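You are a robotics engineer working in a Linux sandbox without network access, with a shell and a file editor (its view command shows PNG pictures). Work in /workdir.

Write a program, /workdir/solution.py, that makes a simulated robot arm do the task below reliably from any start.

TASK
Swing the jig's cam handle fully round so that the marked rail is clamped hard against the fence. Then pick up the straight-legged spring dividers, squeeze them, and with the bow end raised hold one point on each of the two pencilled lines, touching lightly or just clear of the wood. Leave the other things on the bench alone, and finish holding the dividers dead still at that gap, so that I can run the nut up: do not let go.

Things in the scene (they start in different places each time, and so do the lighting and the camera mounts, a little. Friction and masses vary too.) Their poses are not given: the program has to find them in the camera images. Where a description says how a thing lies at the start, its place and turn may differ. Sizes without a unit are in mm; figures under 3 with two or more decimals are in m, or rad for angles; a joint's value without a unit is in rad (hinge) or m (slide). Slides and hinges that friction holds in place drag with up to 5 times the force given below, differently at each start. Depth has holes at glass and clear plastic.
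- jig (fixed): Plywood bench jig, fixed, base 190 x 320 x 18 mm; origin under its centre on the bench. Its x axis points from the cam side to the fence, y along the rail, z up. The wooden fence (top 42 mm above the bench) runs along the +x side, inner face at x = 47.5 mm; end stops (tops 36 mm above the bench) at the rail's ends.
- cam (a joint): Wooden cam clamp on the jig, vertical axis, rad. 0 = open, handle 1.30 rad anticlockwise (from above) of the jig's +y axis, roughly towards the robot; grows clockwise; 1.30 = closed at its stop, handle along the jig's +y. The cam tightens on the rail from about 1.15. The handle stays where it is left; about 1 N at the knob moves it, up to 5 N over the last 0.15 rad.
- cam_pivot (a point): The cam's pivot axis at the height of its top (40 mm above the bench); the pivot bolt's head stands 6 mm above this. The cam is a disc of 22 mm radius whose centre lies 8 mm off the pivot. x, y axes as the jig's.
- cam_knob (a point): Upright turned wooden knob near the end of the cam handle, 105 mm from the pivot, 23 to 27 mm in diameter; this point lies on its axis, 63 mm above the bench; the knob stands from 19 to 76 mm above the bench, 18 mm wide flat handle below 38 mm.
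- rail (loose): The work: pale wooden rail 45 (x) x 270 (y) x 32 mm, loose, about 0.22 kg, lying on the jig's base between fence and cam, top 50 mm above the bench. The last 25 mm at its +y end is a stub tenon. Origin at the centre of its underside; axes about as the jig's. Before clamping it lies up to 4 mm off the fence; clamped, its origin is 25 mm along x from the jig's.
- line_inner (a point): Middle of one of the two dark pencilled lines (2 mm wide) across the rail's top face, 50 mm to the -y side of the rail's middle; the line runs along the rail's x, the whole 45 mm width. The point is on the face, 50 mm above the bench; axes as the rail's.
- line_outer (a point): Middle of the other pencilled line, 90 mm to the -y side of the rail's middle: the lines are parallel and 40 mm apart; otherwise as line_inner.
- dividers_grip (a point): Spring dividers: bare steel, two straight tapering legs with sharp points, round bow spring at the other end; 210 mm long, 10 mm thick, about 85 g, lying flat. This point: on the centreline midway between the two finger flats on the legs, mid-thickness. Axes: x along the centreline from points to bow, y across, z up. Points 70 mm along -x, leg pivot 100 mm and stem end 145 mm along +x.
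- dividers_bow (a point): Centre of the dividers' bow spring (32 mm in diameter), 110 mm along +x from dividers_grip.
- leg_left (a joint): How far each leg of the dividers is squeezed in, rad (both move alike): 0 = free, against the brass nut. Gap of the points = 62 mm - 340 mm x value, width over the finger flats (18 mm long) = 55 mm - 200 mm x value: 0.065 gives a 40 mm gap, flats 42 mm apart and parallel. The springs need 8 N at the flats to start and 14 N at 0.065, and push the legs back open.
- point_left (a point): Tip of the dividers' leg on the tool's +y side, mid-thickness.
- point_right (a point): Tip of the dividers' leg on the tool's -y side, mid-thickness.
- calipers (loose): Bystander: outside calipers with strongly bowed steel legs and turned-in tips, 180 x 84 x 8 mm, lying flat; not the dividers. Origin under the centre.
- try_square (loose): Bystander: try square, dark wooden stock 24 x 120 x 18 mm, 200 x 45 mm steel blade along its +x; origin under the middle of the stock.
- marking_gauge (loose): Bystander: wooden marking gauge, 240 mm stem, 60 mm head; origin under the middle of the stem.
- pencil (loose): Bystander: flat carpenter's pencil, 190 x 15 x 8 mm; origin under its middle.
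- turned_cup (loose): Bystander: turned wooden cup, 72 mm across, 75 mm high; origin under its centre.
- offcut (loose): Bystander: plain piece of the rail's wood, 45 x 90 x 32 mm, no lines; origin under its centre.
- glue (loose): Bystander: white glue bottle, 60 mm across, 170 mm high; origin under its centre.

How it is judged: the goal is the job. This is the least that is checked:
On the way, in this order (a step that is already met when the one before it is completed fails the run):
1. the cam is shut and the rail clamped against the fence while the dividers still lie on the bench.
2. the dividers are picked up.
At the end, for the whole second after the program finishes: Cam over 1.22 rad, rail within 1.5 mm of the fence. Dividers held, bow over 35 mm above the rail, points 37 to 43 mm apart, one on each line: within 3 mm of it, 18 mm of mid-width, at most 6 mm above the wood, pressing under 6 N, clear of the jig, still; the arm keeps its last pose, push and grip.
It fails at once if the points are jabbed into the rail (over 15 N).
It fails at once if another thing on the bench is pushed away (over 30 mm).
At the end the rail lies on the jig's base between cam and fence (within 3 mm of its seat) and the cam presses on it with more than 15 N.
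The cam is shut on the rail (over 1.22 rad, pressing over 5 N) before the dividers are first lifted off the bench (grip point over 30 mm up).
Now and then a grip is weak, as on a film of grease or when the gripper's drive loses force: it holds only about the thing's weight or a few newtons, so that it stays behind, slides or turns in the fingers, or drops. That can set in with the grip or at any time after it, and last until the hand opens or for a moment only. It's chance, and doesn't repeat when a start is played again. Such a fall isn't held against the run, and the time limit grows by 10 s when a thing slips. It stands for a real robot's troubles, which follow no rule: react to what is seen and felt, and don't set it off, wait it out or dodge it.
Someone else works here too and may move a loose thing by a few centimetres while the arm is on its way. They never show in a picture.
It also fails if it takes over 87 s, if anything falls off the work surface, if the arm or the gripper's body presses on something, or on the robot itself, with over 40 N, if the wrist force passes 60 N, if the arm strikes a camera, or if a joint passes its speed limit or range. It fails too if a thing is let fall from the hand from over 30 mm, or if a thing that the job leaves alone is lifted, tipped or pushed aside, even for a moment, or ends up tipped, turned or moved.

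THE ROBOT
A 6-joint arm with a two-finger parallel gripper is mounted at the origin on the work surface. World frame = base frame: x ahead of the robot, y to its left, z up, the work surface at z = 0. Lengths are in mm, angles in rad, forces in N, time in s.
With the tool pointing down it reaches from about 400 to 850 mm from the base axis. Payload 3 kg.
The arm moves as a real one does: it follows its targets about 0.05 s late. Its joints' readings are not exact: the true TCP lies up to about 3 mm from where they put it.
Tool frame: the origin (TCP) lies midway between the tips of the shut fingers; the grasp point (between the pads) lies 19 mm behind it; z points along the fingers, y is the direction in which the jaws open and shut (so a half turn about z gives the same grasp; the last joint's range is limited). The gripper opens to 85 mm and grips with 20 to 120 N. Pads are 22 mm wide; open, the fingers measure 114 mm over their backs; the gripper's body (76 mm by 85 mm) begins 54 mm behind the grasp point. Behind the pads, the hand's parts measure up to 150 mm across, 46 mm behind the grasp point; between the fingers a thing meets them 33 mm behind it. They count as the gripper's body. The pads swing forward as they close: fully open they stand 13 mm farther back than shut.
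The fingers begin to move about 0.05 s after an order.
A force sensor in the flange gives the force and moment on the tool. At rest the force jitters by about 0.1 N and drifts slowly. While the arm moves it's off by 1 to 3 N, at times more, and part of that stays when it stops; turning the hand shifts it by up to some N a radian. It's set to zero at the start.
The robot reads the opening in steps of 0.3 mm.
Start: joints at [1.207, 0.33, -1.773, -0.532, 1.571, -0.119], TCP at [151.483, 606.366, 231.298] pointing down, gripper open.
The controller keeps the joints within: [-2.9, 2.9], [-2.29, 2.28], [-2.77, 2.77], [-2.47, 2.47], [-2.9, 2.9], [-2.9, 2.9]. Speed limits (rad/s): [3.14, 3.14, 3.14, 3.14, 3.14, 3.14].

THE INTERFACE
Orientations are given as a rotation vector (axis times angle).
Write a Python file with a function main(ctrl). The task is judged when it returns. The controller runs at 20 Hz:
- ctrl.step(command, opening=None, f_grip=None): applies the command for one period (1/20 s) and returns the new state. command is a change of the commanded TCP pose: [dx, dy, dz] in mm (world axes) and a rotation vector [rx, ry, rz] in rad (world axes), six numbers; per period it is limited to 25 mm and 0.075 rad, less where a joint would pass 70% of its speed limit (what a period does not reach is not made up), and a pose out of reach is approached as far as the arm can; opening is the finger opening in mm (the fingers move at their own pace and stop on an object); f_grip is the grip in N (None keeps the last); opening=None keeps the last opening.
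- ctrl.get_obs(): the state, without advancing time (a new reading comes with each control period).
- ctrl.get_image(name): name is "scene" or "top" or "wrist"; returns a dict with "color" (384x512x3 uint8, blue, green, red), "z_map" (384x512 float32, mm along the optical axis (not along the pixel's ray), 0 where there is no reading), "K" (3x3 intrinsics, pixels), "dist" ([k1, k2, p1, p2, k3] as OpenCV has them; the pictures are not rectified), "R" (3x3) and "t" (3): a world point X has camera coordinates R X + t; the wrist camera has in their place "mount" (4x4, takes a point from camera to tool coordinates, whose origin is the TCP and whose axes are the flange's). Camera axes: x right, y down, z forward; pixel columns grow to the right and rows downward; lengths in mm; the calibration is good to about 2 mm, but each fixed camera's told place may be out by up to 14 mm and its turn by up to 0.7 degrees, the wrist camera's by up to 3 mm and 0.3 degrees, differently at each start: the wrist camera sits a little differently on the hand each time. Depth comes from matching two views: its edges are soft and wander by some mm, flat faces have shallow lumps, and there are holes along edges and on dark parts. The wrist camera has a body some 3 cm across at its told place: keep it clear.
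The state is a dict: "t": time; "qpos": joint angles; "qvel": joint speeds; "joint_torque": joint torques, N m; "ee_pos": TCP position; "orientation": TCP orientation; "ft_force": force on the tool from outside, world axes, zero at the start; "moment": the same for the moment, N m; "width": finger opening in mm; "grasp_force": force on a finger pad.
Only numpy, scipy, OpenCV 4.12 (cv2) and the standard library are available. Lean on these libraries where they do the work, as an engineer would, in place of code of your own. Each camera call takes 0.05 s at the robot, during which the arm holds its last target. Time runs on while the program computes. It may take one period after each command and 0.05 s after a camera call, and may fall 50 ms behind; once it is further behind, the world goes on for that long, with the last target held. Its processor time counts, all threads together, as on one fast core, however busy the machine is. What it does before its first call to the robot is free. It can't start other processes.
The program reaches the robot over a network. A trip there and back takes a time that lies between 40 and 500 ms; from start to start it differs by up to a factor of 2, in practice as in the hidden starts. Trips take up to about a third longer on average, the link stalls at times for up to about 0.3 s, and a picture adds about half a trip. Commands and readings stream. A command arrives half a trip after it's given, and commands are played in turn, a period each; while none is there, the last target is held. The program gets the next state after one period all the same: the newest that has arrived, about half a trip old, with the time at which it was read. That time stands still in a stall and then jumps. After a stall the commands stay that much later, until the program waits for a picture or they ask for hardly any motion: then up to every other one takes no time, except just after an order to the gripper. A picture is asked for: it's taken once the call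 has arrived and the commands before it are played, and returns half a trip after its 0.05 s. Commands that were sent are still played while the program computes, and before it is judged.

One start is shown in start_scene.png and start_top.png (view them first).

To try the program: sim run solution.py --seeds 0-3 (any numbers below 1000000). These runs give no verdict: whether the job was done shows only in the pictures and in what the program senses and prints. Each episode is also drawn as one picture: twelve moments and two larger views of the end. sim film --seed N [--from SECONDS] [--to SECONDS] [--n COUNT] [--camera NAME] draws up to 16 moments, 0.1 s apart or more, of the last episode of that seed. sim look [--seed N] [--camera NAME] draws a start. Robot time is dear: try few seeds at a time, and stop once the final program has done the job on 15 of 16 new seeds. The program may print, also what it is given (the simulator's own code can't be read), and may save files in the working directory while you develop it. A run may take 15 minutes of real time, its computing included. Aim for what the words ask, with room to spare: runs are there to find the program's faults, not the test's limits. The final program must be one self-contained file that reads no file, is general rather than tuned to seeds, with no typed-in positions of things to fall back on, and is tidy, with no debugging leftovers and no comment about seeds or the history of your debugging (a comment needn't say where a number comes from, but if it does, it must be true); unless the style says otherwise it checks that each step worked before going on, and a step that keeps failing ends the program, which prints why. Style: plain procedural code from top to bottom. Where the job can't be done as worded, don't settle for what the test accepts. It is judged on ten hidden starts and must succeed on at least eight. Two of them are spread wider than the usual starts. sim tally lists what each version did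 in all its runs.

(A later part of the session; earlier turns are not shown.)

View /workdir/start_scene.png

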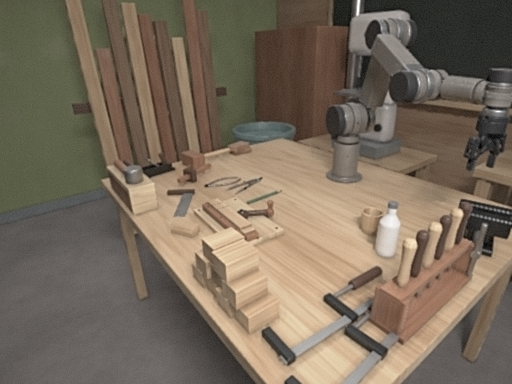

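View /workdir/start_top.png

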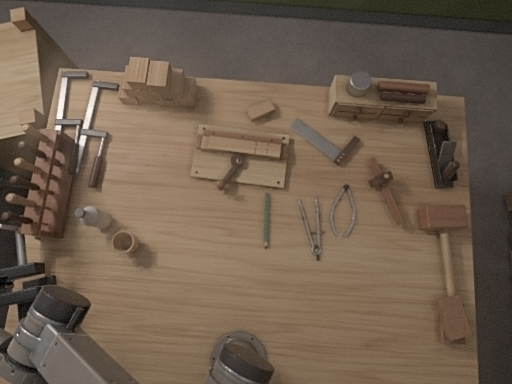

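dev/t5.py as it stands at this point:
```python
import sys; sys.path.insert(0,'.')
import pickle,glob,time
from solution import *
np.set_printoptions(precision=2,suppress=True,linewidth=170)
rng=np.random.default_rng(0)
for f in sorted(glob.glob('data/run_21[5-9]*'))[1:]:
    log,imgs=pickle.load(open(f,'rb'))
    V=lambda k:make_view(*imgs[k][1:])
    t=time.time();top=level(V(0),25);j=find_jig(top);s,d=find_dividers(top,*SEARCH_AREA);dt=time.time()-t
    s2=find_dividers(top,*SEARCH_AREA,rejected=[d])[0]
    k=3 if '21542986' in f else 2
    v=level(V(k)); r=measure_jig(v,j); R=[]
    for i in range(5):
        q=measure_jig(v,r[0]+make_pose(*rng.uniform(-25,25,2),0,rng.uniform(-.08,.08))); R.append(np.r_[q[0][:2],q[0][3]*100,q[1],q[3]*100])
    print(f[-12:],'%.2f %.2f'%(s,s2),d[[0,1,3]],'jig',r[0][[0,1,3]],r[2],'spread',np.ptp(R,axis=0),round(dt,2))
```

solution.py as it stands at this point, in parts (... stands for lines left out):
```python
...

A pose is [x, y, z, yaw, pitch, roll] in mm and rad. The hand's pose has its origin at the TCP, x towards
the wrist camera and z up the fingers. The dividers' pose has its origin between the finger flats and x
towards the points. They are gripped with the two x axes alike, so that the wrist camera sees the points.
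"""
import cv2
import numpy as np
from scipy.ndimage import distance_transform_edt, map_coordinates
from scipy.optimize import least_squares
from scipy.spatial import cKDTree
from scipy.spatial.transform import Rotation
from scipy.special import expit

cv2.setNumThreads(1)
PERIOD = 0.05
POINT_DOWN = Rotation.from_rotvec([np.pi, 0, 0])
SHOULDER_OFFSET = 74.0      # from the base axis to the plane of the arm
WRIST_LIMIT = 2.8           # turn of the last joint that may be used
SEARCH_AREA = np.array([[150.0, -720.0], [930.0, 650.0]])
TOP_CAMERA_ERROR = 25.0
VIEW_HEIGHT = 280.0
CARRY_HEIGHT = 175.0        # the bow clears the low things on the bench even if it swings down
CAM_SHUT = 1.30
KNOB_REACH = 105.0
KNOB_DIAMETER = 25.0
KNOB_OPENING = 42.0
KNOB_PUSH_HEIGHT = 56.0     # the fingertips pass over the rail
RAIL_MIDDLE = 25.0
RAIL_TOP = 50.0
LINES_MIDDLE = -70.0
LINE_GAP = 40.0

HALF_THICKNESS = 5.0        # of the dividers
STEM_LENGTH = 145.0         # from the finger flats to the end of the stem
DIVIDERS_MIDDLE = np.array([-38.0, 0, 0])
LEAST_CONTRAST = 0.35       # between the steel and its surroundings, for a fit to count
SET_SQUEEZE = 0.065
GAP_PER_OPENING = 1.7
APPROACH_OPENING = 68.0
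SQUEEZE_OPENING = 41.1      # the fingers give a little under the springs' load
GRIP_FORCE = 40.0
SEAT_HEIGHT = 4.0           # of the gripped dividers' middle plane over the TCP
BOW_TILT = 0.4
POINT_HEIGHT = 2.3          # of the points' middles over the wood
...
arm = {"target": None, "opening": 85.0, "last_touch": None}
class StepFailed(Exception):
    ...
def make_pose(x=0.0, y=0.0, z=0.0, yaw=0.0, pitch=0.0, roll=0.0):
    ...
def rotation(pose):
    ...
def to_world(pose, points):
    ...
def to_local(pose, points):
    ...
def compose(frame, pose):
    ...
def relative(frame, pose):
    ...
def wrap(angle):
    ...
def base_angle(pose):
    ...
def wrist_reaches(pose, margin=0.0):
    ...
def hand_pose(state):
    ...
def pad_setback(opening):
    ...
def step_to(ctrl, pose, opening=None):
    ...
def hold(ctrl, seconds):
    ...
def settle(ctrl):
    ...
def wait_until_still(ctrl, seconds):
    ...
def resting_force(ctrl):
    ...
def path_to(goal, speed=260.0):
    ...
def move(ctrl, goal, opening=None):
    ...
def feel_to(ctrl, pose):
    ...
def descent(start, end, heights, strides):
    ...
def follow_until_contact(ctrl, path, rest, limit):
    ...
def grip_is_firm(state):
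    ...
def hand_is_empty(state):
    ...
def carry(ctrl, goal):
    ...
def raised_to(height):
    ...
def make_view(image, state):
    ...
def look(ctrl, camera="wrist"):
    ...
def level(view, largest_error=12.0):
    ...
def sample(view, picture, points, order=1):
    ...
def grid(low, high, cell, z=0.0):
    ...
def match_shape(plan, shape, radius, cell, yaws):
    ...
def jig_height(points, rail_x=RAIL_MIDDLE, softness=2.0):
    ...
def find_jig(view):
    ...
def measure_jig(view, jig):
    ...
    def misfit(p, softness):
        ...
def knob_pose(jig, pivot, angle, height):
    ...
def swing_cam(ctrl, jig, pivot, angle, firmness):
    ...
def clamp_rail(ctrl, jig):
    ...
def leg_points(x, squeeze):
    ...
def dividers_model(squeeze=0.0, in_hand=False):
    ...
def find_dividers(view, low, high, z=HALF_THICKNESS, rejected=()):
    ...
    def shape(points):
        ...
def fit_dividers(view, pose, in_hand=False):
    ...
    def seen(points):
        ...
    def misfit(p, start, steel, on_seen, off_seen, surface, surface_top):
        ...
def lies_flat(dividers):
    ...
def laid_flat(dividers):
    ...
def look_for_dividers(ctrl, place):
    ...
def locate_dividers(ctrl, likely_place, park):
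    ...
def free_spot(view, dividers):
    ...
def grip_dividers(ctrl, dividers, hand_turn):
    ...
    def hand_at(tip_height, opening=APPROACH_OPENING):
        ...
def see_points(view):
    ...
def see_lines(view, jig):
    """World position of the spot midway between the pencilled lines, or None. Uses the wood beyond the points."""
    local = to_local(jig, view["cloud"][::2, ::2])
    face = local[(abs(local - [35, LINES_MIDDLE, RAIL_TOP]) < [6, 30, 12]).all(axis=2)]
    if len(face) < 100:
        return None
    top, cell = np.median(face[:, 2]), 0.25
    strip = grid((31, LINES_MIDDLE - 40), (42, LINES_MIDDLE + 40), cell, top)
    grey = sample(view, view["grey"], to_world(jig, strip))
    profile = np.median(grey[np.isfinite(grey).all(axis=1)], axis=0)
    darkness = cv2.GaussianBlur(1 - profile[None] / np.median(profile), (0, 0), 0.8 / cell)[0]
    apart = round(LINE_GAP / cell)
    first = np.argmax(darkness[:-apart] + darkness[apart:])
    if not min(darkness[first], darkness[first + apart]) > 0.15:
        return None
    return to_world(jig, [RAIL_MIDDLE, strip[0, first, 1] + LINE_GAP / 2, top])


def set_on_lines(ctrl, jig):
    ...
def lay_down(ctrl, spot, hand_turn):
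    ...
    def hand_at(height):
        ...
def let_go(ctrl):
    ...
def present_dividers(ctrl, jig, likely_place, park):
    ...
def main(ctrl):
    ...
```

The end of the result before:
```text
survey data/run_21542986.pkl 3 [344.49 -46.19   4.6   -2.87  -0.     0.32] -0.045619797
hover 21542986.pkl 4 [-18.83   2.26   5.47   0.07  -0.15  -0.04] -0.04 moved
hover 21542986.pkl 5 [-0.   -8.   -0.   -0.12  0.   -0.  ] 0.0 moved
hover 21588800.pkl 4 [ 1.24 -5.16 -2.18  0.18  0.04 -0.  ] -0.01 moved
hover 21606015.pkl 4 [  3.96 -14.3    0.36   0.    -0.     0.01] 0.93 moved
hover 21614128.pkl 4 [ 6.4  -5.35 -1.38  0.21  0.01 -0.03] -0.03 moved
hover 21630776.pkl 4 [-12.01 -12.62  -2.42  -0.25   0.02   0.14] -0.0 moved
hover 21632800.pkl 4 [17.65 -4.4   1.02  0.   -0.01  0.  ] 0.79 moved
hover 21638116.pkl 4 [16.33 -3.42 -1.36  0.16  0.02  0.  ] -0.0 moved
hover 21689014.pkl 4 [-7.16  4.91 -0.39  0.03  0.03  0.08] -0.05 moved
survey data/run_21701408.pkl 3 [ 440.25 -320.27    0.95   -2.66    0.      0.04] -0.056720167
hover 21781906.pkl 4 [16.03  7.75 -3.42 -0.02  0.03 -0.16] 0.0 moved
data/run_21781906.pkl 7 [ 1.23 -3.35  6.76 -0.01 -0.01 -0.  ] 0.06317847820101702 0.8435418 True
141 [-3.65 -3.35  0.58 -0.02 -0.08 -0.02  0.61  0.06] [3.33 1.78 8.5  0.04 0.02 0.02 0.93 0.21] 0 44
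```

```bash
cd /workdir; awk 'length>120{print FNR": "length}' solution.py; sim run solution.py --seeds 210; sim run solution.py --seeds 300-315
```

```text
seed 210: ran (41.94 s, 1.11 s of it while the program computed)
  peaks (forces smoothed over 0.04 s; joint_speed as a share of its limit): {'wrist_N': 20.22, 'joint_speed': 0.55}; upsets: ['dividers was moved 23 mm at 18.4 s']
  printed:
    cam at 0.181 rad, rail at x = 23.3 mm
    cam at 1.321 rad, rail at x = 25.4 mm
    dividers at (651, -145) mm, heading 1.23 rad: match 0.87, contrast 0.71
    the dividers are no longer where they were seen
    dividers at (632, -157) mm, heading 1.23 rad: match 0.87, contrast 0.71
    points 40.3 mm apart, [-2.3  0.8 14. ] mm from their aim
    points 40.3 mm apart, [-0.1  0.6  0.5] mm from their aim
    holding the dividers on the lines
seed 210 drawn, picture: /workdir/pics/film_54_210.png
1 run
seed 300: ran (42.5 s, 0.96 s of it while the program computed)
  peaks (forces smoothed over 0.04 s; joint_speed as a share of its limit): {'wrist_N': 21.86, 'joint_speed': 0.54}; upsets: ['dividers was moved 15 mm at 18.7 s']
  printed:
    cam at 0.307 rad, rail at x = 23.9 mm
    cam at 1.316 rad, rail at x = 25.4 mm
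    dividers at (603, -199) mm, heading 1.91 rad: match 0.91, contrast 0.53
    the dividers are no longer where they were seen
    dividers at (589, -206) mm, heading 1.91 rad: match 0.90, contrast 0.52
    points 40.2 mm apart, [-1.2  0.5 11.9] mm from their aim
    points 40.2 mm apart, [-0.1  1.   0.6] mm from their aim
    holding the dividers on the lines
seed 301: ran (62.37 s, 1.09 s of it while the program computed)
  peaks (forces smoothed over 0.04 s; joint_speed as a share of its limit): {'wrist_N': 28.37, 'joint_speed': 0.59}; upsets: ['dividers was moved 23 mm at 16.4 s']
  printed:
    cam at 0.361 rad, rail at x = 23.7 mm
    cam at 1.297 rad, rail at x = 25.4 mm
    dividers at (480, -237) mm, heading 2.39 rad: match 0.74, contrast 0.48
    the dividers are no longer where they were seen
    dividers at (500, -225) mm, heading 2.39 rad: match 0.70, contrast 0.48
    laying the dividers down to grip them afresh
    dividers at (470, -257) mm, heading 1.94 rad: match 0.87, contrast 0.39
    points 40.8 mm apart, [ 0.7  0.7 11.2] mm from their aim
    points 39.8 mm apart, [-0.   0.7  1.1] mm from their aim
    holding the dividers on the lines
seed 302: stopped at 87.00 s: out of time (87.0 s, 1.7 s of it while the program computed)
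  peaks (forces smoothed over 0.04 s; joint_speed as a share of its limit): {'wrist_N': 23.25, 'joint_speed': 0.48}; upsets: ['dividers was moved 35 mm at 19.7 s']
  printed:
    cam at 0.346 rad, rail at x = 23.8 mm
    cam at 1.320 rad, rail at x = 25.5 mm
    dividers at (590, -195) mm, heading 0.30 rad: match 0.93, contrast 0.58
    the dividers are no longer where they were seen
    dividers at (557, -182) mm, heading 0.30 rad: match 0.92, contrast 0.57
    points 40.7 mm apart, [-2.  -0.3 14.2] mm from their aim
    the pencilled lines are not to be seen
    the pencilled lines are not to be seen
    the pencilled lines are not to be seen
    the pencilled lines are not to be seen
    the pencilled lines are not to be seen
    the pencilled lines are not to be seen
    the pencilled lines are not to be seen
    the pencilled lines are not to be seen
    the pencilled lines are not to be seen
    the points do not come to rest on the lines
    laying the dividers down to grip them afresh
    dividers at (556, -182) mm, heading 0.29 rad: match 0.92, contrast 0.58
    points 40.8 mm apart, [-2.3 -0.4 13.2] mm from their aim
    the pencilled lines are not to be seen
    the pencilled lines are not to be seen
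    the pencilled lines are not to be seen
    the pencilled lines are not to be seen
    the pencilled lines are not to be seen
    the pencilled lines are not to be seen
    the pencilled lines are not to be seen
    the pencilled lines are not to be seen
    the pencilled lines are not to be seen
    the points do not come to rest on the lines
    laying the dividers down to grip them afresh
seed 303: ran (58.63 s, 1.06 s of it while the program computed)
  peaks (forces smoothed over 0.04 s; joint_speed as a share of its limit): {'wrist_N': 21.27, 'joint_speed': 0.49}
  printed:
    cam at 0.391 rad, rail at x = 24.4 mm
    cam at 1.306 rad, rail at x = 25.4 mm
    dividers at (518, -117) mm, heading 3.10 rad: match 0.92, contrast 0.68
    laying the dividers down to grip them afresh
    dividers at (502, -143) mm, heading -3.01 rad: match 0.89, contrast 0.65
    points 40.8 mm apart, [-0.5  2.7 14.3] mm from their aim
    points 39.9 mm apart, [-0.  -0.3  0.6] mm from their aim
    holding the dividers on the lines
seed 304: ran (39.84 s, 0.61 s of it while the program computed)
  peaks (forces smoothed over 0.04 s; joint_speed as a share of its limit): {'wrist_N': 35.23, 'joint_speed': 0.48}
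  printed:
    cam at -0.002 rad, rail at x = 23.1 mm
    cam at 1.306 rad, rail at x = 25.5 mm
    dividers at (526, -94) mm, heading -3.03 rad: match 0.85, contrast 0.62
    points 40.6 mm apart, [ 0.5  1.3 14.9] mm from their aim
    points 39.9 mm apart, [ 0.  -0.1 -0.2] mm from their aim
    holding the dividers on the lines
seed 305: ran (39.6 s, 0.61 s of it while the program computed)
  peaks (forces smoothed over 0.04 s; joint_speed as a share of its limit): {'wrist_N': 27.51, 'joint_speed': 0.49}; upsets: ['dividers was moved 32 mm at 18.2 s']
  printed:
    cam at 0.347 rad, rail at x = 22.7 mm
    cam at 1.299 rad, rail at x = 25.4 mm
    dividers at (446, -322) mm, heading -3.06 rad: match 0.93, contrast 0.59
    points 41.0 mm apart, [ 1.5  2.4 13.9] mm from their aim
    points 39.9 mm apart, [0.3 0.  0.4] mm from their aim
    holding the dividers on the lines
seed 306: ran (36.03 s, 0.83 s of it while the program computed)
  peaks (forces smoothed over 0.04 s; joint_speed as a share of its limit): {'wrist_N': 27.96, 'joint_speed': 0.49}; upsets: ['dividers was moved 31 mm at 16.7 s']
  printed:
    cam at 0.399 rad, rail at x = 24.2 mm
    cam at 1.304 rad, rail at x = 25.4 mm
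    dividers at (524, -189) mm, heading -0.72 rad: match 0.88, contrast 0.69
    points 40.3 mm apart, [ 0.8  1.7 13.2] mm from their aim
    points 40.2 mm apart, [-0.1  0.   0. ] mm from their aim
    holding the dividers on the lines
seed 307: ran (35.19 s, 0.78 s of it while the program computed)
  peaks (forces smoothed over 0.04 s; joint_speed as a share of its limit): {'wrist_N': 30.38, 'joint_speed': 0.5}
  printed:
    cam at 0.387 rad, rail at x = 23.4 mm
    cam at 1.304 rad, rail at x = 25.4 mm
    dividers at (544, -304) mm, heading -1.13 rad: match 0.91, contrast 0.65
    points 40.8 mm apart, [ 1.2  3.1 13.4] mm from their aim
    points 39.9 mm apart, [ 0.6 -0.1  0.9] mm from their aim
    holding the dividers on the lines
seed 308: ran (40.21 s, 1.0 s of it while the program computed)
  peaks (forces smoothed over 0.04 s; joint_speed as a share of its limit): {'wrist_N': 24.73, 'joint_speed': 0.48}; upsets: ['dividers was moved 21 mm at 17.5 s']
  printed:
    cam at 0.175 rad, rail at x = 23.5 mm
    cam at 1.296 rad, rail at x = 25.4 mm
    dividers at (566, -296) mm, heading -0.30 rad: match 0.71, contrast 0.64
    the dividers are no longer where they were seen
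    dividers at (575, -315) mm, heading -0.30 rad: match 0.66, contrast 0.64
    points 40.7 mm apart, [ 0.5  1.1 14.8] mm from their aim
    points 40.1 mm apart, [-0.4  0.9 -0.1] mm from their aim
    holding the dividers on the lines
seed 309: ran (60.2 s, 1.27 s of it while the program computed)
  peaks (forces smoothed over 0.04 s; joint_speed as a share of its limit): {'wrist_N': 21.51, 'joint_speed': 0.49}
  printed:
    cam at 0.324 rad, rail at x = 24.3 mm
    cam at 1.307 rad, rail at x = 25.5 mm
    dividers at (446, -258) mm, heading 2.48 rad: match 0.82, contrast 0.55
    laying the dividers down to grip them afresh
    dividers at (442, -256) mm, heading 3.08 rad: match 0.90, contrast 0.53
    points 40.9 mm apart, [ 0.4  1.6 15.8] mm from their aim
    points 40.0 mm apart, [ 0.2  0.1 -0.1] mm from their aim
    holding the dividers on the lines
seed 310: ran (34.78 s, 0.82 s of it while the program computed)
  peaks (forces smoothed over 0.04 s; joint_speed as a share of its limit): {'wrist_N': 25.19, 'joint_speed': 0.49}
  printed:
    cam at 0.136 rad, rail at x = 22.6 mm
    cam at 1.304 rad, rail at x = 25.4 mm
    dividers at (491, -244) mm, heading -1.16 rad: match 0.90, contrast 0.70
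    points 40.6 mm apart, [-1.6  0.3 15.3] mm from their aim
    points 40.0 mm apart, [-0.4  0.   0.2] mm from their aim
    holding the dividers on the lines
seed 311: ran (34.2 s, 0.72 s of it while the program computed)
  peaks (forces smoothed over 0.04 s; joint_speed as a share of its limit): {'wrist_N': 23.21, 'joint_speed': 0.5}
  printed:
    cam at 0.031 rad, rail at x = 22.7 mm
    cam at 1.299 rad, rail at x = 25.5 mm
    dividers at (599, -212) mm, heading -0.63 rad: match 0.93, contrast 0.74
    points 40.6 mm apart, [-0.7  0.4 15.7] mm from their aim
    points 40.2 mm apart, [ 1.6 -0.2 -0.7] mm from their aim
    holding the dividers on the lines
seed 312: ran (44.53 s, 0.78 s of it while the program computed)
  peaks (forces smoothed over 0.04 s; joint_speed as a share of its limit): {'wrist_N': 27.77, 'joint_speed': 0.49}; upsets: ['dividers was moved 31 mm at 19.2 s']
  printed:
    cam at 0.388 rad, rail at x = 24.6 mm
    cam at 1.308 rad, rail at x = 25.4 mm
    dividers at (470, -385) mm, heading -2.78 rad: match 0.92, contrast 0.62
    the dividers are no longer where they were seen
    dividers at (440, -380) mm, heading -2.78 rad: match 0.92, contrast 0.63
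    points 40.8 mm apart, [-1.2  2.1 13.3] mm from their aim
    points 39.9 mm apart, [ 1.5 -0.1 -0.1] mm from their aim
    holding the dividers on the lines
seed 313: ran (40.73 s, 0.84 s of it while the program computed)
  peaks (forces smoothed over 0.04 s; joint_speed as a share of its limit): {'wrist_N': 23.92, 'joint_speed': 0.46}; upsets: ['dividers was moved 16 mm at 17.6 s']
  printed:
    cam at 0.349 rad, rail at x = 24.4 mm
    cam at 1.296 rad, rail at x = 25.5 mm
    dividers at (608, -206) mm, heading -1.95 rad: match 0.93, contrast 0.75
    the dividers are no longer where they were seen
    dividers at (596, -217) mm, heading -1.95 rad: match 0.92, contrast 0.75
    points 41.1 mm apart, [ 0.9  1.5 12.8] mm from their aim
    points 39.5 mm apart, [-1.2  0.3  1.1] mm from their aim
    holding the dividers on the lines
seed 314: ran (41.73 s, 1.07 s of it while the program computed)
  peaks (forces smoothed over 0.04 s; joint_speed as a share of its limit): {'wrist_N': 22.19, 'joint_speed': 0.58}; upsets: ['dividers was moved 18 mm at 18.2 s']
  printed:
    cam at 0.125 rad, rail at x = 22.8 mm
    cam at 1.306 rad, rail at x = 25.3 mm
    dividers at (562, -313) mm, heading 1.18 rad: match 0.90, contrast 0.57
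    the dividers are no longer where they were seen
    dividers at (564, -295) mm, heading 1.18 rad: match 0.88, contrast 0.60
    points 40.4 mm apart, [ 0.8  1.7 10.8] mm from their aim
    points 40.0 mm apart, [-0.1  0.2  0. ] mm from their aim
    holding the dividers on the lines
seed 315: ran (62.66 s, 1.18 s of it while the program computed)
  peaks (forces smoothed over 0.04 s; joint_speed as a share of its limit): {'wrist_N': 23.1, 'joint_speed': 0.57}
  printed:
    cam at 0.039 rad, rail at x = 23.6 mm
    cam at 1.309 rad, rail at x = 25.4 mm
    dividers at (489, -294) mm, heading 2.13 rad: match 0.88, contrast 0.63
    laying the dividers down to grip them afresh
    dividers at (489, -308) mm, heading 1.53 rad: match 0.90, contrast 0.55
    points 41.1 mm apart, [-1.4  2.3 13.5] mm from their aim
    points 39.8 mm apart, [ 0.2 -0.1 -0.4] mm from their aim
    holding the dividers on the lines
seed 300 drawn, picture: /workdir/pics/film_70_300.png
seed 301 drawn, picture: /workdir/pics/film_70_301.png
seed 302 drawn, picture: /workdir/pics/film_70_302.png
seed 303 drawn, picture: /workdir/pics/film_70_303.png
seed 304 drawn, picture: /workdir/pics/film_70_304.png
seed 305 drawn, picture: /workdir/pics/film_70_305.png
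seed 306 drawn, picture: /workdir/pics/film_70_306.png
seed 307 drawn, picture: /workdir/pics/film_70_307.png
seed 308 drawn, picture: /workdir/pics/film_70_308.png
seed 309 drawn, picture: /workdir/pics/film_70_309.png
seed 310 drawn, picture: /workdir/pics/film_70_310.png
seed 311 drawn, picture: /workdir/pics/film_70_311.png
seed 312 drawn, picture: /workdir/pics/film_70_312.png
seed 313 drawn, picture: /workdir/pics/film_70_313.png
seed 314 drawn, picture: /workdir/pics/film_70_314.png
seed 315 drawn, picture: /workdir/pics/film_70_315.png
16 run
```

```bash
cd /workdir; sim film --seed 302 --from 36 --to 42 --n 4 --camera wrist; sim film --seed 301 --from 43 --to 48 --n 6 --camera wrist
```

```text
picture: /workdir/pics/part_1_302.png
picture: /workdir/pics/part_2_301.png
```

View /workdir/pics/part_1_302.png

View /workdir/pics/part_2_301.png

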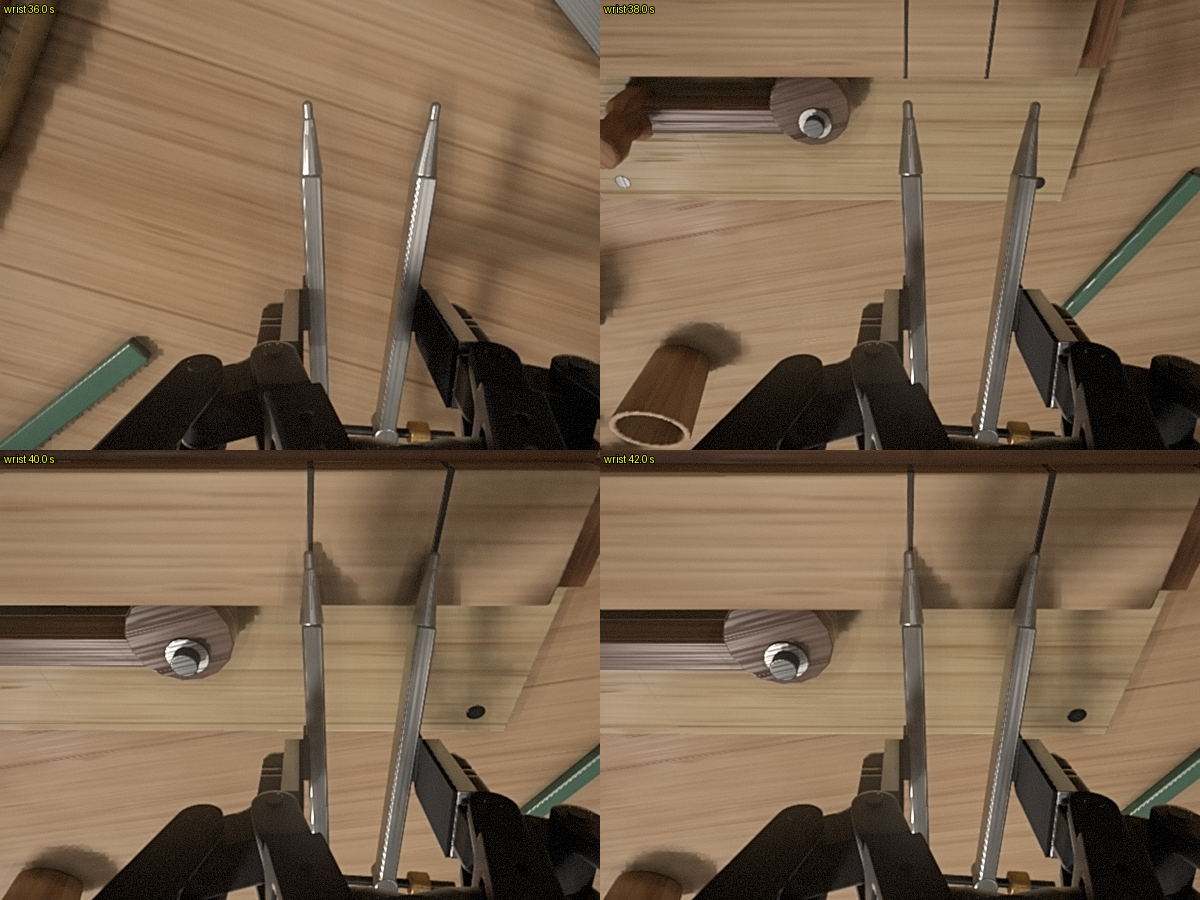

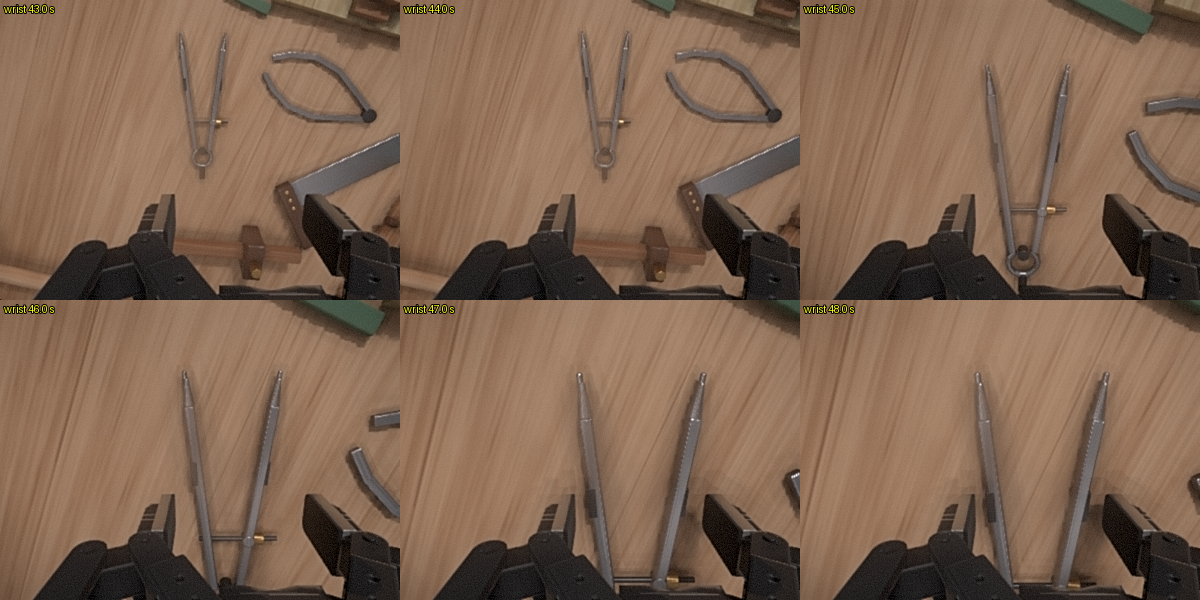

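```bash
cd /workdir; cp solution.py dev/old.py; python3 - <<'E'
s=open('solution.py').read()
def rep(a,b):
    global s
    assert s.count(a)==1,a
    s=s.replace(a,b)
rep('distance_transform_edt, map_coordinates','distance_transform_edt, gaussian_filter1d, grey_closing, map_coordinates')
rep('''    darkness = cv2.GaussianBlur(1 - profile[None] / np.median(profile), (0, 0), 0.8 / cell)[0]
''','''    wood = grey_closing(profile, round(5 / cell) + 1)       # follows shadows but bridges the lines
    darkness = gaussian_filter1d(1 - profile / wood, 0.8 / cell)
''')
rep('LEAST_CONTRAST = 0.35 ','LEAST_CONTRAST = 0.22 ')
open('solution.py','w').write(s)
E
cat > dev/t8.py <<'E'
import sys; sys.path[:0]=['.','dev']
import pickle,glob,old
from solution import *
np.set_printoptions(precision=2,suppress=True,linewidth=170)
rng=np.random.default_rng(0);E=[];miss=[0,0];W=[]
for f in sorted(glob.glob('data/run_21[5-9]*'))[2:]:
    log,imgs=pickle.load(open(f,'rb')); V=lambda k:make_view(*imgs[k][1:])
    j=measure_jig(level(V(2)),find_jig(level(V(0),25)))[0]
    for k,(nm,im,o) in enumerate(imgs):
        if nm=='wrist' and hand_pose(o)[4]>.35:
            v=V(k);a=old.see_lines(v,j);b=see_lines(v,j)
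            sh=1-rng.uniform(.3,.6)*expit((np.arange(512)-rng.uniform(200,420))/rng.uniform(2,25)*rng.choice([-1,1]))
            w=dict(v,grey=v['grey']*sh);c=see_lines(w,j); miss[0]+=old.see_lines(w,j) is None; miss[1]+=c is None or b is None
            if b is not None and c is not None: E.append([np.linalg.norm(a-b),np.linalg.norm(a-c)])
    if len(imgs)>3:
        v=level(V(3));c0=v['hand'][:2];d=find_dividers(v,c0-220,c0+220)[1]
        W.append(fit_dividers(v,find_dividers(v,c0-220,c0+220,rejected=[d])[1])[2])
print(len(E),np.max(E,0),'missed old/new',miss,'wrong-fit contrast max',max(W))
E
python3 dev/t8.py; sim run solution.py --seeds 302
```

```text
99 [0.25 0.25] missed old/new [14, 0] wrong-fit contrast max 0.0148268975
seed 302: ran (43.06 s, 0.77 s of it while the program computed)
  peaks (forces smoothed over 0.04 s; joint_speed as a share of its limit): {'wrist_N': 25.5, 'joint_speed': 0.48}; upsets: ['dividers was moved 35 mm at 19.8 s']
  printed:
    cam at 0.342 rad, rail at x = 23.6 mm
    cam at 1.315 rad, rail at x = 25.5 mm
    dividers at (590, -195) mm, heading 0.30 rad: match 0.93, contrast 0.59
    the dividers are no longer where they were seen
    dividers at (557, -182) mm, heading 0.30 rad: match 0.92, contrast 0.56
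    points 40.6 mm apart, [-2.   0.2 13.9] mm from their aim
    points 39.9 mm apart, [-0.1  0.7  0.6] mm from their aim
    holding the dividers on the lines
seed 302 drawn, picture: /workdir/pics/film_71_302.png
1 run
```

```bash
cd /workdir; sim run solution.py --seeds 400-415 > dev/final.log; grep -v drawn dev/final.log | grep -v "mm, heading" ; grep -o "contrast .*" dev/final.log | sort | head -3; python3 - <<'E'
import cv2,numpy as np,glob
o=[cv2.resize(cv2.imread(glob.glob(f'pics/film_*_{s}.png')[0])[675:],(720,270),interpolation=cv2.INTER_AREA) for s in range(400,416)]
o+=[0*o[0]]*2
cv2.imwrite('m.png',np.vstack([np.hstack(o[i:i+3]) for i in range(0,18,3)]))
E
```

View /workdir/m.png

```text
seed 400: ran (38.79 s, 0.58 s of it while the program computed)
  peaks (forces smoothed over 0.04 s; joint_speed as a share of its limit): {'wrist_N': 22.61, 'joint_speed': 0.48}
  printed:
    cam at 0.346 rad, rail at x = 24.5 mm
    cam at 1.299 rad, rail at x = 25.6 mm
    points 40.8 mm apart, [ 1.7  1.  11.5] mm from their aim
    points 39.9 mm apart, [0.1 1.3 1.3] mm from their aim
    points 39.9 mm apart, [-0.5 -0.  -0. ] mm from their aim
    holding the dividers on the lines
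seed 401: ran (41.34 s, 0.88 s of it while the program computed)
  peaks (forces smoothed over 0.04 s; joint_speed as a share of its limit): {'wrist_N': 20.26, 'joint_speed': 0.48}; upsets: ['dividers was moved 19 mm at 17.9 s']
  printed:
    cam at 0.435 rad, rail at x = 23.3 mm
    cam at 1.308 rad, rail at x = 25.4 mm
    the dividers are no longer where they were seen
    points 40.4 mm apart, [ 1.1  0.3 11.3] mm from their aim
    points 40.4 mm apart, [0.  0.5 0.4] mm from their aim
    holding the dividers on the lines
seed 402: ran (38.42 s, 0.82 s of it while the program computed)
  peaks (forces smoothed over 0.04 s; joint_speed as a share of its limit): {'wrist_N': 21.06, 'joint_speed': 0.47}; upsets: ['dividers was moved 20 mm at 18.1 s']
  printed:
    cam at 0.370 rad, rail at x = 24.4 mm
    cam at 1.308 rad, rail at x = 25.5 mm
    points 40.7 mm apart, [-1.8  2.7 14.6] mm from their aim
    points 40.0 mm apart, [-0.6 -0.3 -0.3] mm from their aim
    holding the dividers on the lines
seed 403: ran (45.93 s, 0.79 s of it while the program computed)
  peaks (forces smoothed over 0.04 s; joint_speed as a share of its limit): {'wrist_N': 24.42, 'joint_speed': 0.49}; upsets: ['dividers was moved 28 mm at 19.0 s']
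  printed:
    cam at 0.399 rad, rail at x = 23.9 mm
    cam at 1.299 rad, rail at x = 25.4 mm
    the dividers are no longer where they were seen
    points 40.7 mm apart, [ 0.4  3.8 14.2] mm from their aim
    points 39.9 mm apart, [ 0.8 -0.1 -0.6] mm from their aim
    holding the dividers on the lines
seed 404: ran (41.89 s, 0.61 s of it while the program computed)
  peaks (forces smoothed over 0.04 s; joint_speed as a share of its limit): {'wrist_N': 23.72, 'joint_speed': 0.49}; upsets: ['dividers was moved 27 mm at 18.6 s']
  printed:
    cam at 0.032 rad, rail at x = 23.2 mm
    cam at 1.299 rad, rail at x = 25.4 mm
    the dividers are no longer where they were seen
    points 41.5 mm apart, [-0.4  0.3 11.6] mm from their aim
    points 39.5 mm apart, [0.2 0.5 1.2] mm from their aim
    holding the dividers on the lines
seed 405: ran (36.0 s, 0.73 s of it while the program computed)
  peaks (forces smoothed over 0.04 s; joint_speed as a share of its limit): {'wrist_N': 20.52, 'joint_speed': 0.55}
  printed:
    cam at 0.108 rad, rail at x = 24.3 mm
    cam at 1.307 rad, rail at x = 25.5 mm
    points 40.8 mm apart, [ 1.1  1.9 12.9] mm from their aim
    points 39.8 mm apart, [0.5 0.3 0.4] mm from their aim
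    holding the dividers on the lines
seed 406: ran (39.16 s, 0.91 s of it while the program computed)
  peaks (forces smoothed over 0.04 s; joint_speed as a share of its limit): {'wrist_N': 21.52, 'joint_speed': 0.49}
  printed:
    cam at 0.087 rad, rail at x = 24.6 mm
    cam at 1.308 rad, rail at x = 25.4 mm
    points 41.2 mm apart, [-0.7  2.8 14.5] mm from their aim
    points 39.8 mm apart, [1.5 0.1 0.5] mm from their aim
    holding the dividers on the lines
seed 407: ran (36.44 s, 0.72 s of it while the program computed)
  peaks (forces smoothed over 0.04 s; joint_speed as a share of its limit): {'wrist_N': 28.29, 'joint_speed': 0.5}
  printed:
    cam at 0.358 rad, rail at x = 23.9 mm
    cam at 1.297 rad, rail at x = 25.4 mm
    points 40.8 mm apart, [ 0.  -0.2 12.5] mm from their aim
    points 40.1 mm apart, [ 0.3  0.9 -0.6] mm from their aim
    holding the dividers on the lines
seed 408: ran (36.06 s, 0.6 s of it while the program computed)
  peaks (forces smoothed over 0.04 s; joint_speed as a share of its limit): {'wrist_N': 19.68, 'joint_speed': 0.55}; upsets: ['dividers was moved 26 mm at 16.7 s']
  printed:
    cam at 0.022 rad, rail at x = 23.9 mm
    cam at 1.311 rad, rail at x = 25.5 mm
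    points 40.8 mm apart, [-2.  -0.3 14.1] mm from their aim
    points 39.9 mm apart, [0.1 0.9 0.5] mm from their aim
    holding the dividers on the lines
seed 409: ran (39.58 s, 0.73 s of it while the program computed)
  peaks (forces smoothed over 0.04 s; joint_speed as a share of its limit): {'wrist_N': 23.84, 'joint_speed': 0.5}
  printed:
    cam at 0.158 rad, rail at x = 22.7 mm
    cam at 1.305 rad, rail at x = 25.4 mm
    points 40.9 mm apart, [ 0.3  3.4 12.5] mm from their aim
    points 40.3 mm apart, [ 0.4 -0.2 -0.1] mm from their aim
    holding the dividers on the lines
seed 410: ran (59.68 s, 0.99 s of it while the program computed)
  peaks (forces smoothed over 0.04 s; joint_speed as a share of its limit): {'wrist_N': 23.08, 'joint_speed': 0.48}
  printed:
    cam at 0.440 rad, rail at x = 23.0 mm
    cam at 1.314 rad, rail at x = 25.5 mm
    laying the dividers down to grip them afresh
    points 40.9 mm apart, [-0.2  2.8 12.8] mm from their aim
    points 39.6 mm apart, [-0.8 -0.2  0.7] mm from their aim
    holding the dividers on the lines
seed 411: ran (42.13 s, 1.17 s of it while the program computed)
  peaks (forces smoothed over 0.04 s; joint_speed as a share of its limit): {'wrist_N': 25.4, 'joint_speed': 0.49}; upsets: ['dividers was moved 29 mm at 17.3 s']
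  printed:
    cam at 0.305 rad, rail at x = 23.1 mm
    cam at 1.304 rad, rail at x = 25.4 mm
    the dividers are no longer where they were seen
    points 40.4 mm apart, [ 0.5  0.6 10.2] mm from their aim
    points 39.9 mm apart, [-0.   1.   0.6] mm from their aim
    points 40.0 mm apart, [ 0.4 -0.2  0.7] mm from their aim
    holding the dividers on the lines
seed 412: ran (36.85 s, 0.79 s of it while the program computed)
  peaks (forces smoothed over 0.04 s; joint_speed as a share of its limit): {'wrist_N': 26.62, 'joint_speed': 0.48}
  printed:
    cam at 0.088 rad, rail at x = 23.6 mm
    cam at 1.297 rad, rail at x = 25.4 mm
    points 40.4 mm apart, [-0.6  0.1 11.7] mm from their aim
    points 40.7 mm apart, [ 0.8  0.4 -0.8] mm from their aim
    holding the dividers on the lines
seed 413: ran (42.49 s, 0.88 s of it while the program computed)
  peaks (forces smoothed over 0.04 s; joint_speed as a share of its limit): {'wrist_N': 25.03, 'joint_speed': 0.57}; upsets: ['dividers was moved 29 mm at 18.8 s']
  printed:
    cam at 0.286 rad, rail at x = 23.3 mm
    cam at 1.314 rad, rail at x = 25.4 mm
    the dividers are no longer where they were seen
    points 40.6 mm apart, [-2.2  0.  15.1] mm from their aim
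    points 39.7 mm apart, [-0.1  0.6  0.6] mm from their aim
    holding the dividers on the lines
seed 414: ran (60.57 s, 0.98 s of it while the program computed)
  peaks (forces smoothed over 0.04 s; joint_speed as a share of its limit): {'wrist_N': 33.31, 'joint_speed': 0.5}
  printed:
    cam at 0.210 rad, rail at x = 22.9 mm
    cam at 1.299 rad, rail at x = 25.4 mm
    laying the dividers down to grip them afresh
    points 40.8 mm apart, [-0.   2.5 12.1] mm from their aim
    points 40.1 mm apart, [ 0.4 -0.   0.3] mm from their aim
    holding the dividers on the lines
seed 415: ran (36.66 s, 0.57 s of it while the program computed)
  peaks (forces smoothed over 0.04 s; joint_speed as a share of its limit): {'wrist_N': 25.56, 'joint_speed': 0.49}
  printed:
    cam at 0.130 rad, rail at x = 24.4 mm
    cam at 1.307 rad, rail at x = 25.4 mm
    points 41.0 mm apart, [-0.2  0.6 15. ] mm from their aim
    points 39.5 mm apart, [-0.1 -0.   0. ] mm from their aim
    holding the dividers on the lines
16 run
contrast 0.52
contrast 0.55
contrast 0.56
```

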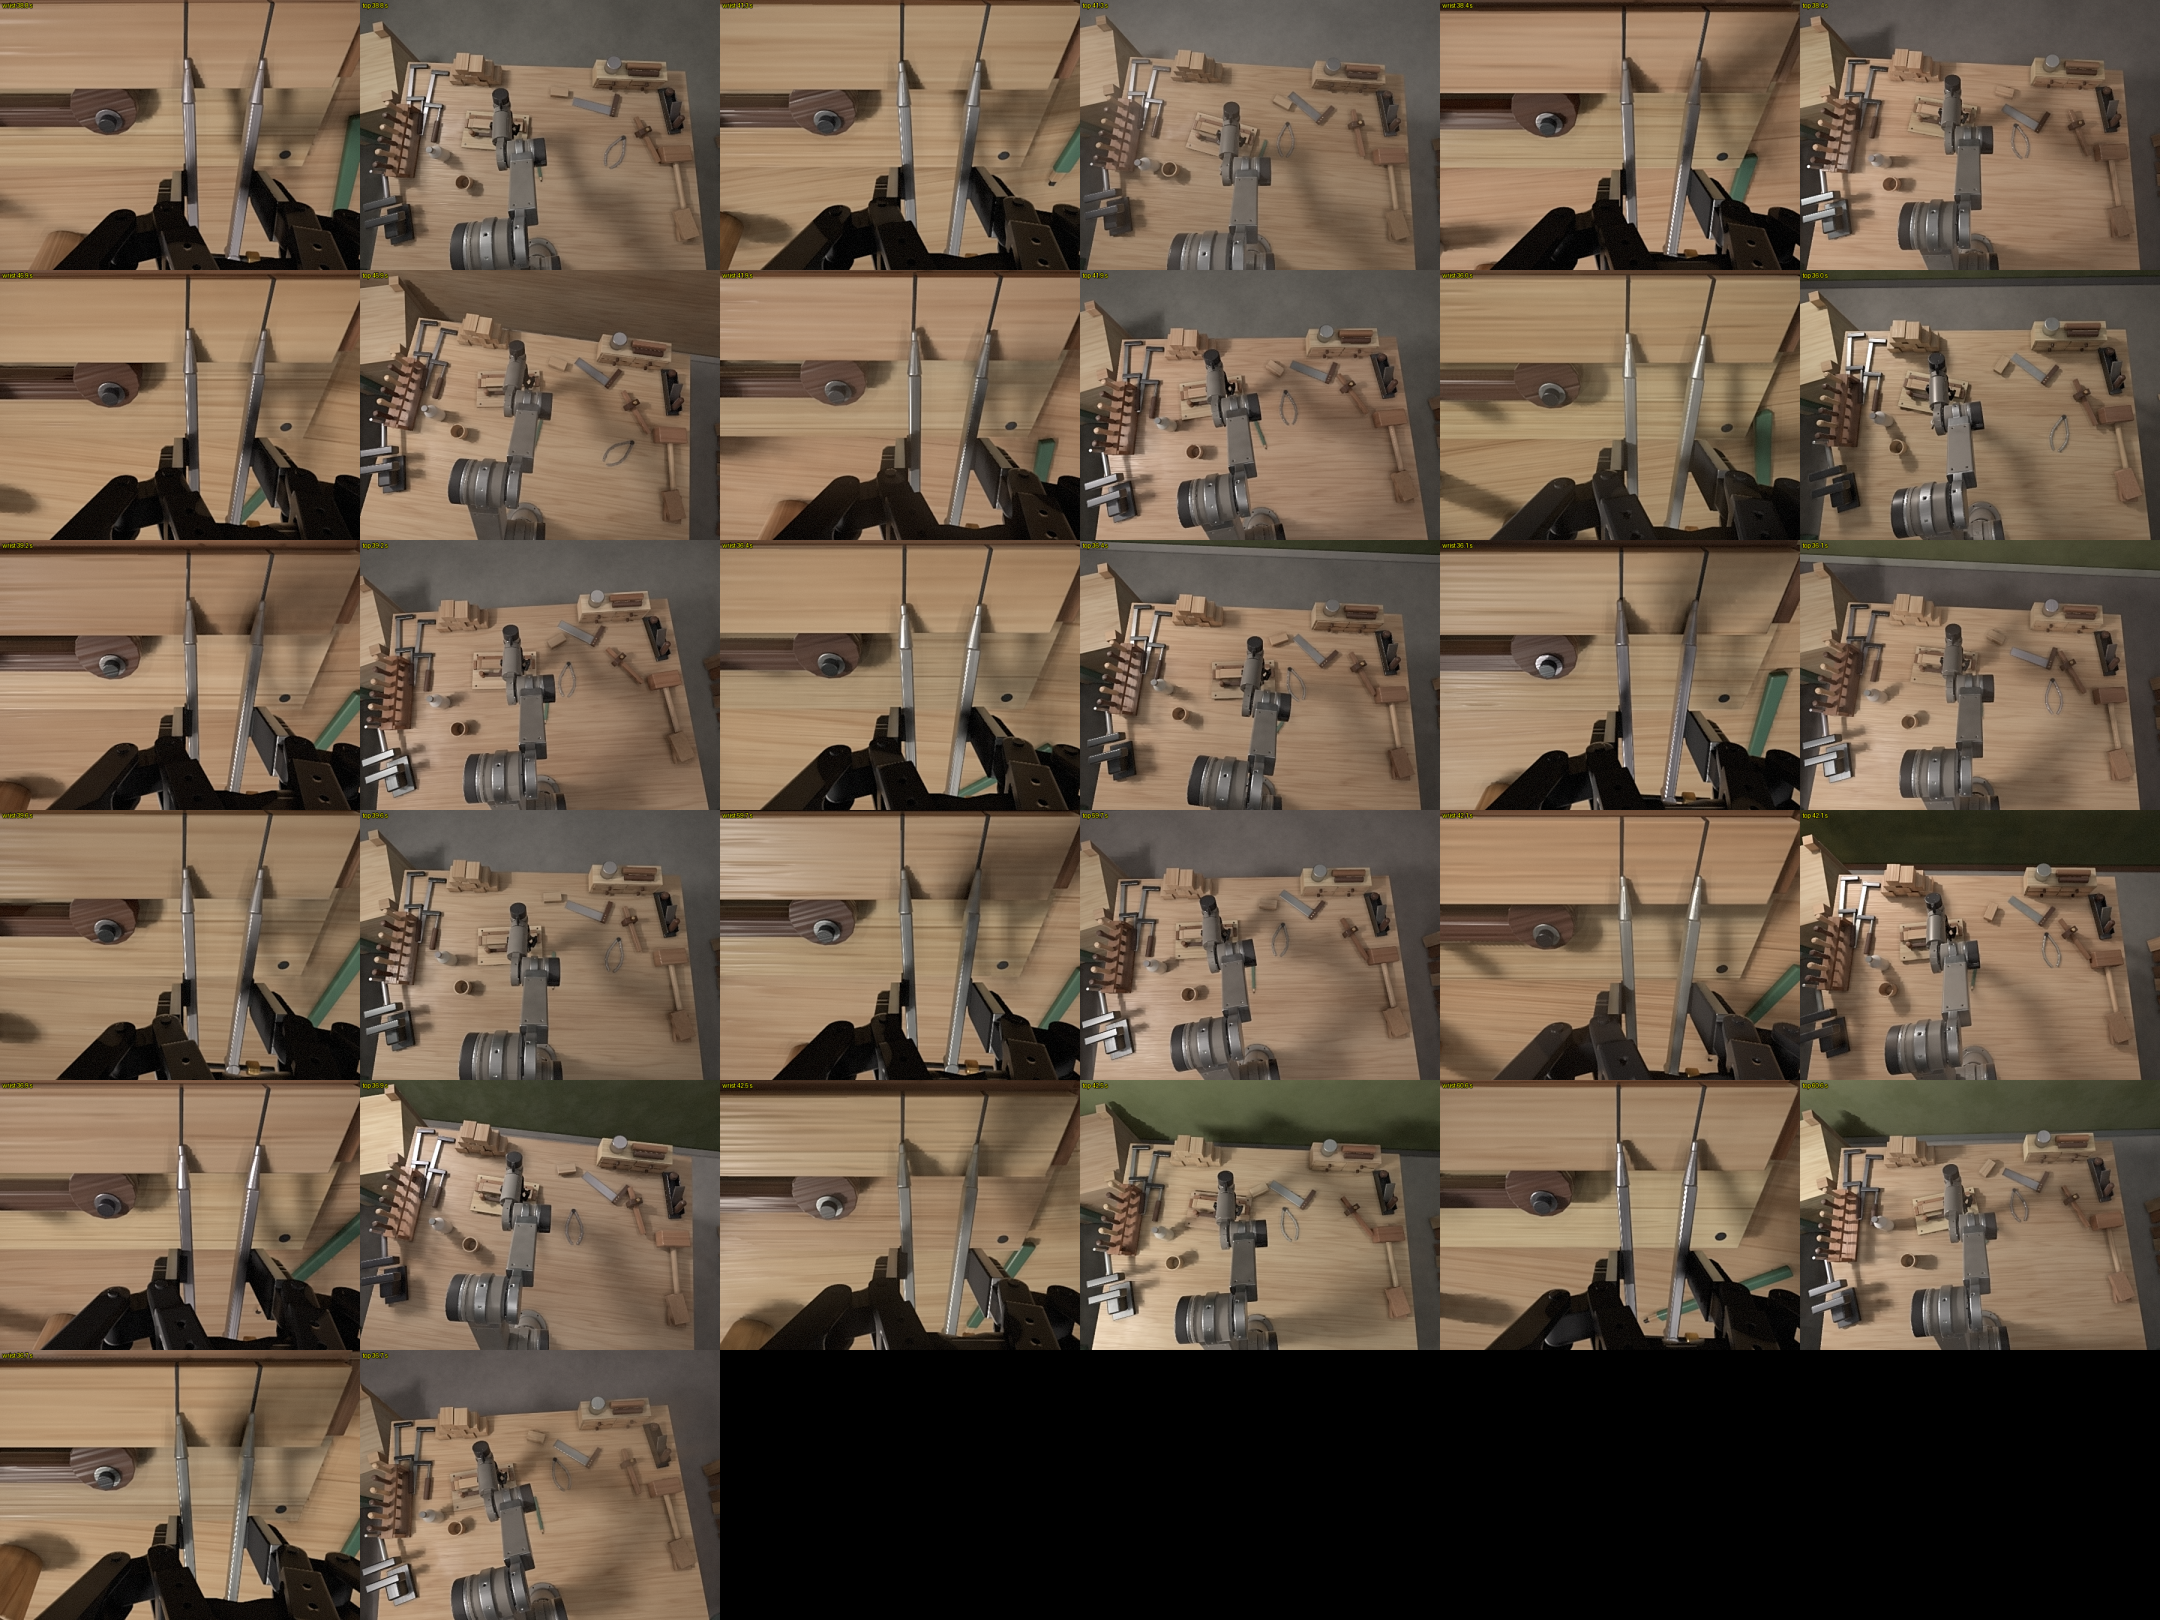

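```bash
cd /workdir; sim tally | tail -40; grep -n -i -E "seed|debug|open\(|pickle" solution.py; wc -l solution.py; rm -rf data __pycache__ dev/__pycache__ m.png m2.png
```

```text
versions 1-6: 20 runs
version 7, dev/injA.py: 1 runs, on seeds 12; peak wrist force 24 N, highest fall 13 mm, largest shift of a thing to be left alone 0 mm
version 8, dev/injB.py: 1 runs, on seeds 17; peak wrist force 22 N, highest fall 94 mm, largest shift of a thing to be left alone 10 mm
version 9, dev/injC.py: 1 runs, on seeds 6; peak wrist force 21 N, highest fall 0 mm, largest shift of a thing to be left alone 0 mm
version 10, dev/injC.py: 1 runs, on seeds 19; peak wrist force 26 N, highest fall 0 mm, largest shift of a thing to be left alone 0 mm
version 11, dev/injD.py: 2 runs, on seeds 20-21; peak wrist force 32 N, highest fall 107 mm, largest shift of a thing to be left alone 0 mm
version 12, dev/injE.py: 1 runs, on seeds 22; peak wrist force 23 N, highest fall 0 mm, largest shift of a thing to be left alone 0 mm
version 13, solution.py: 8 runs, on seeds 100-107; peak wrist force 31 N, highest fall 1 mm, largest shift of a thing to be left alone 0 mm
version 14, dev/cam.py: 1 runs, on seeds 106; peak wrist force 21 N, highest fall 0 mm, largest shift of a thing to be left alone 0 mm
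version 15, solution.py: 16 runs, on seeds 200-215; peak wrist force 33 N, highest fall 1 mm, largest shift of a thing to be left alone 0 mm
version 16, dev/slip.py: 1 runs, on seeds 210; peak wrist force 19 N, highest fall 0 mm, largest shift of a thing to be left alone 0 mm
version 17, solution.py: 17 runs, on seeds 210,300-315; peak wrist force 35 N, highest fall 1 mm, largest shift of a thing to be left alone 0 mm
version 18, solution.py as it stands: 17 runs, on seeds 302,400-415; peak wrist force 33 N, highest fall 0 mm, largest shift of a thing to be left alone 0 mm
739 solution.py
```

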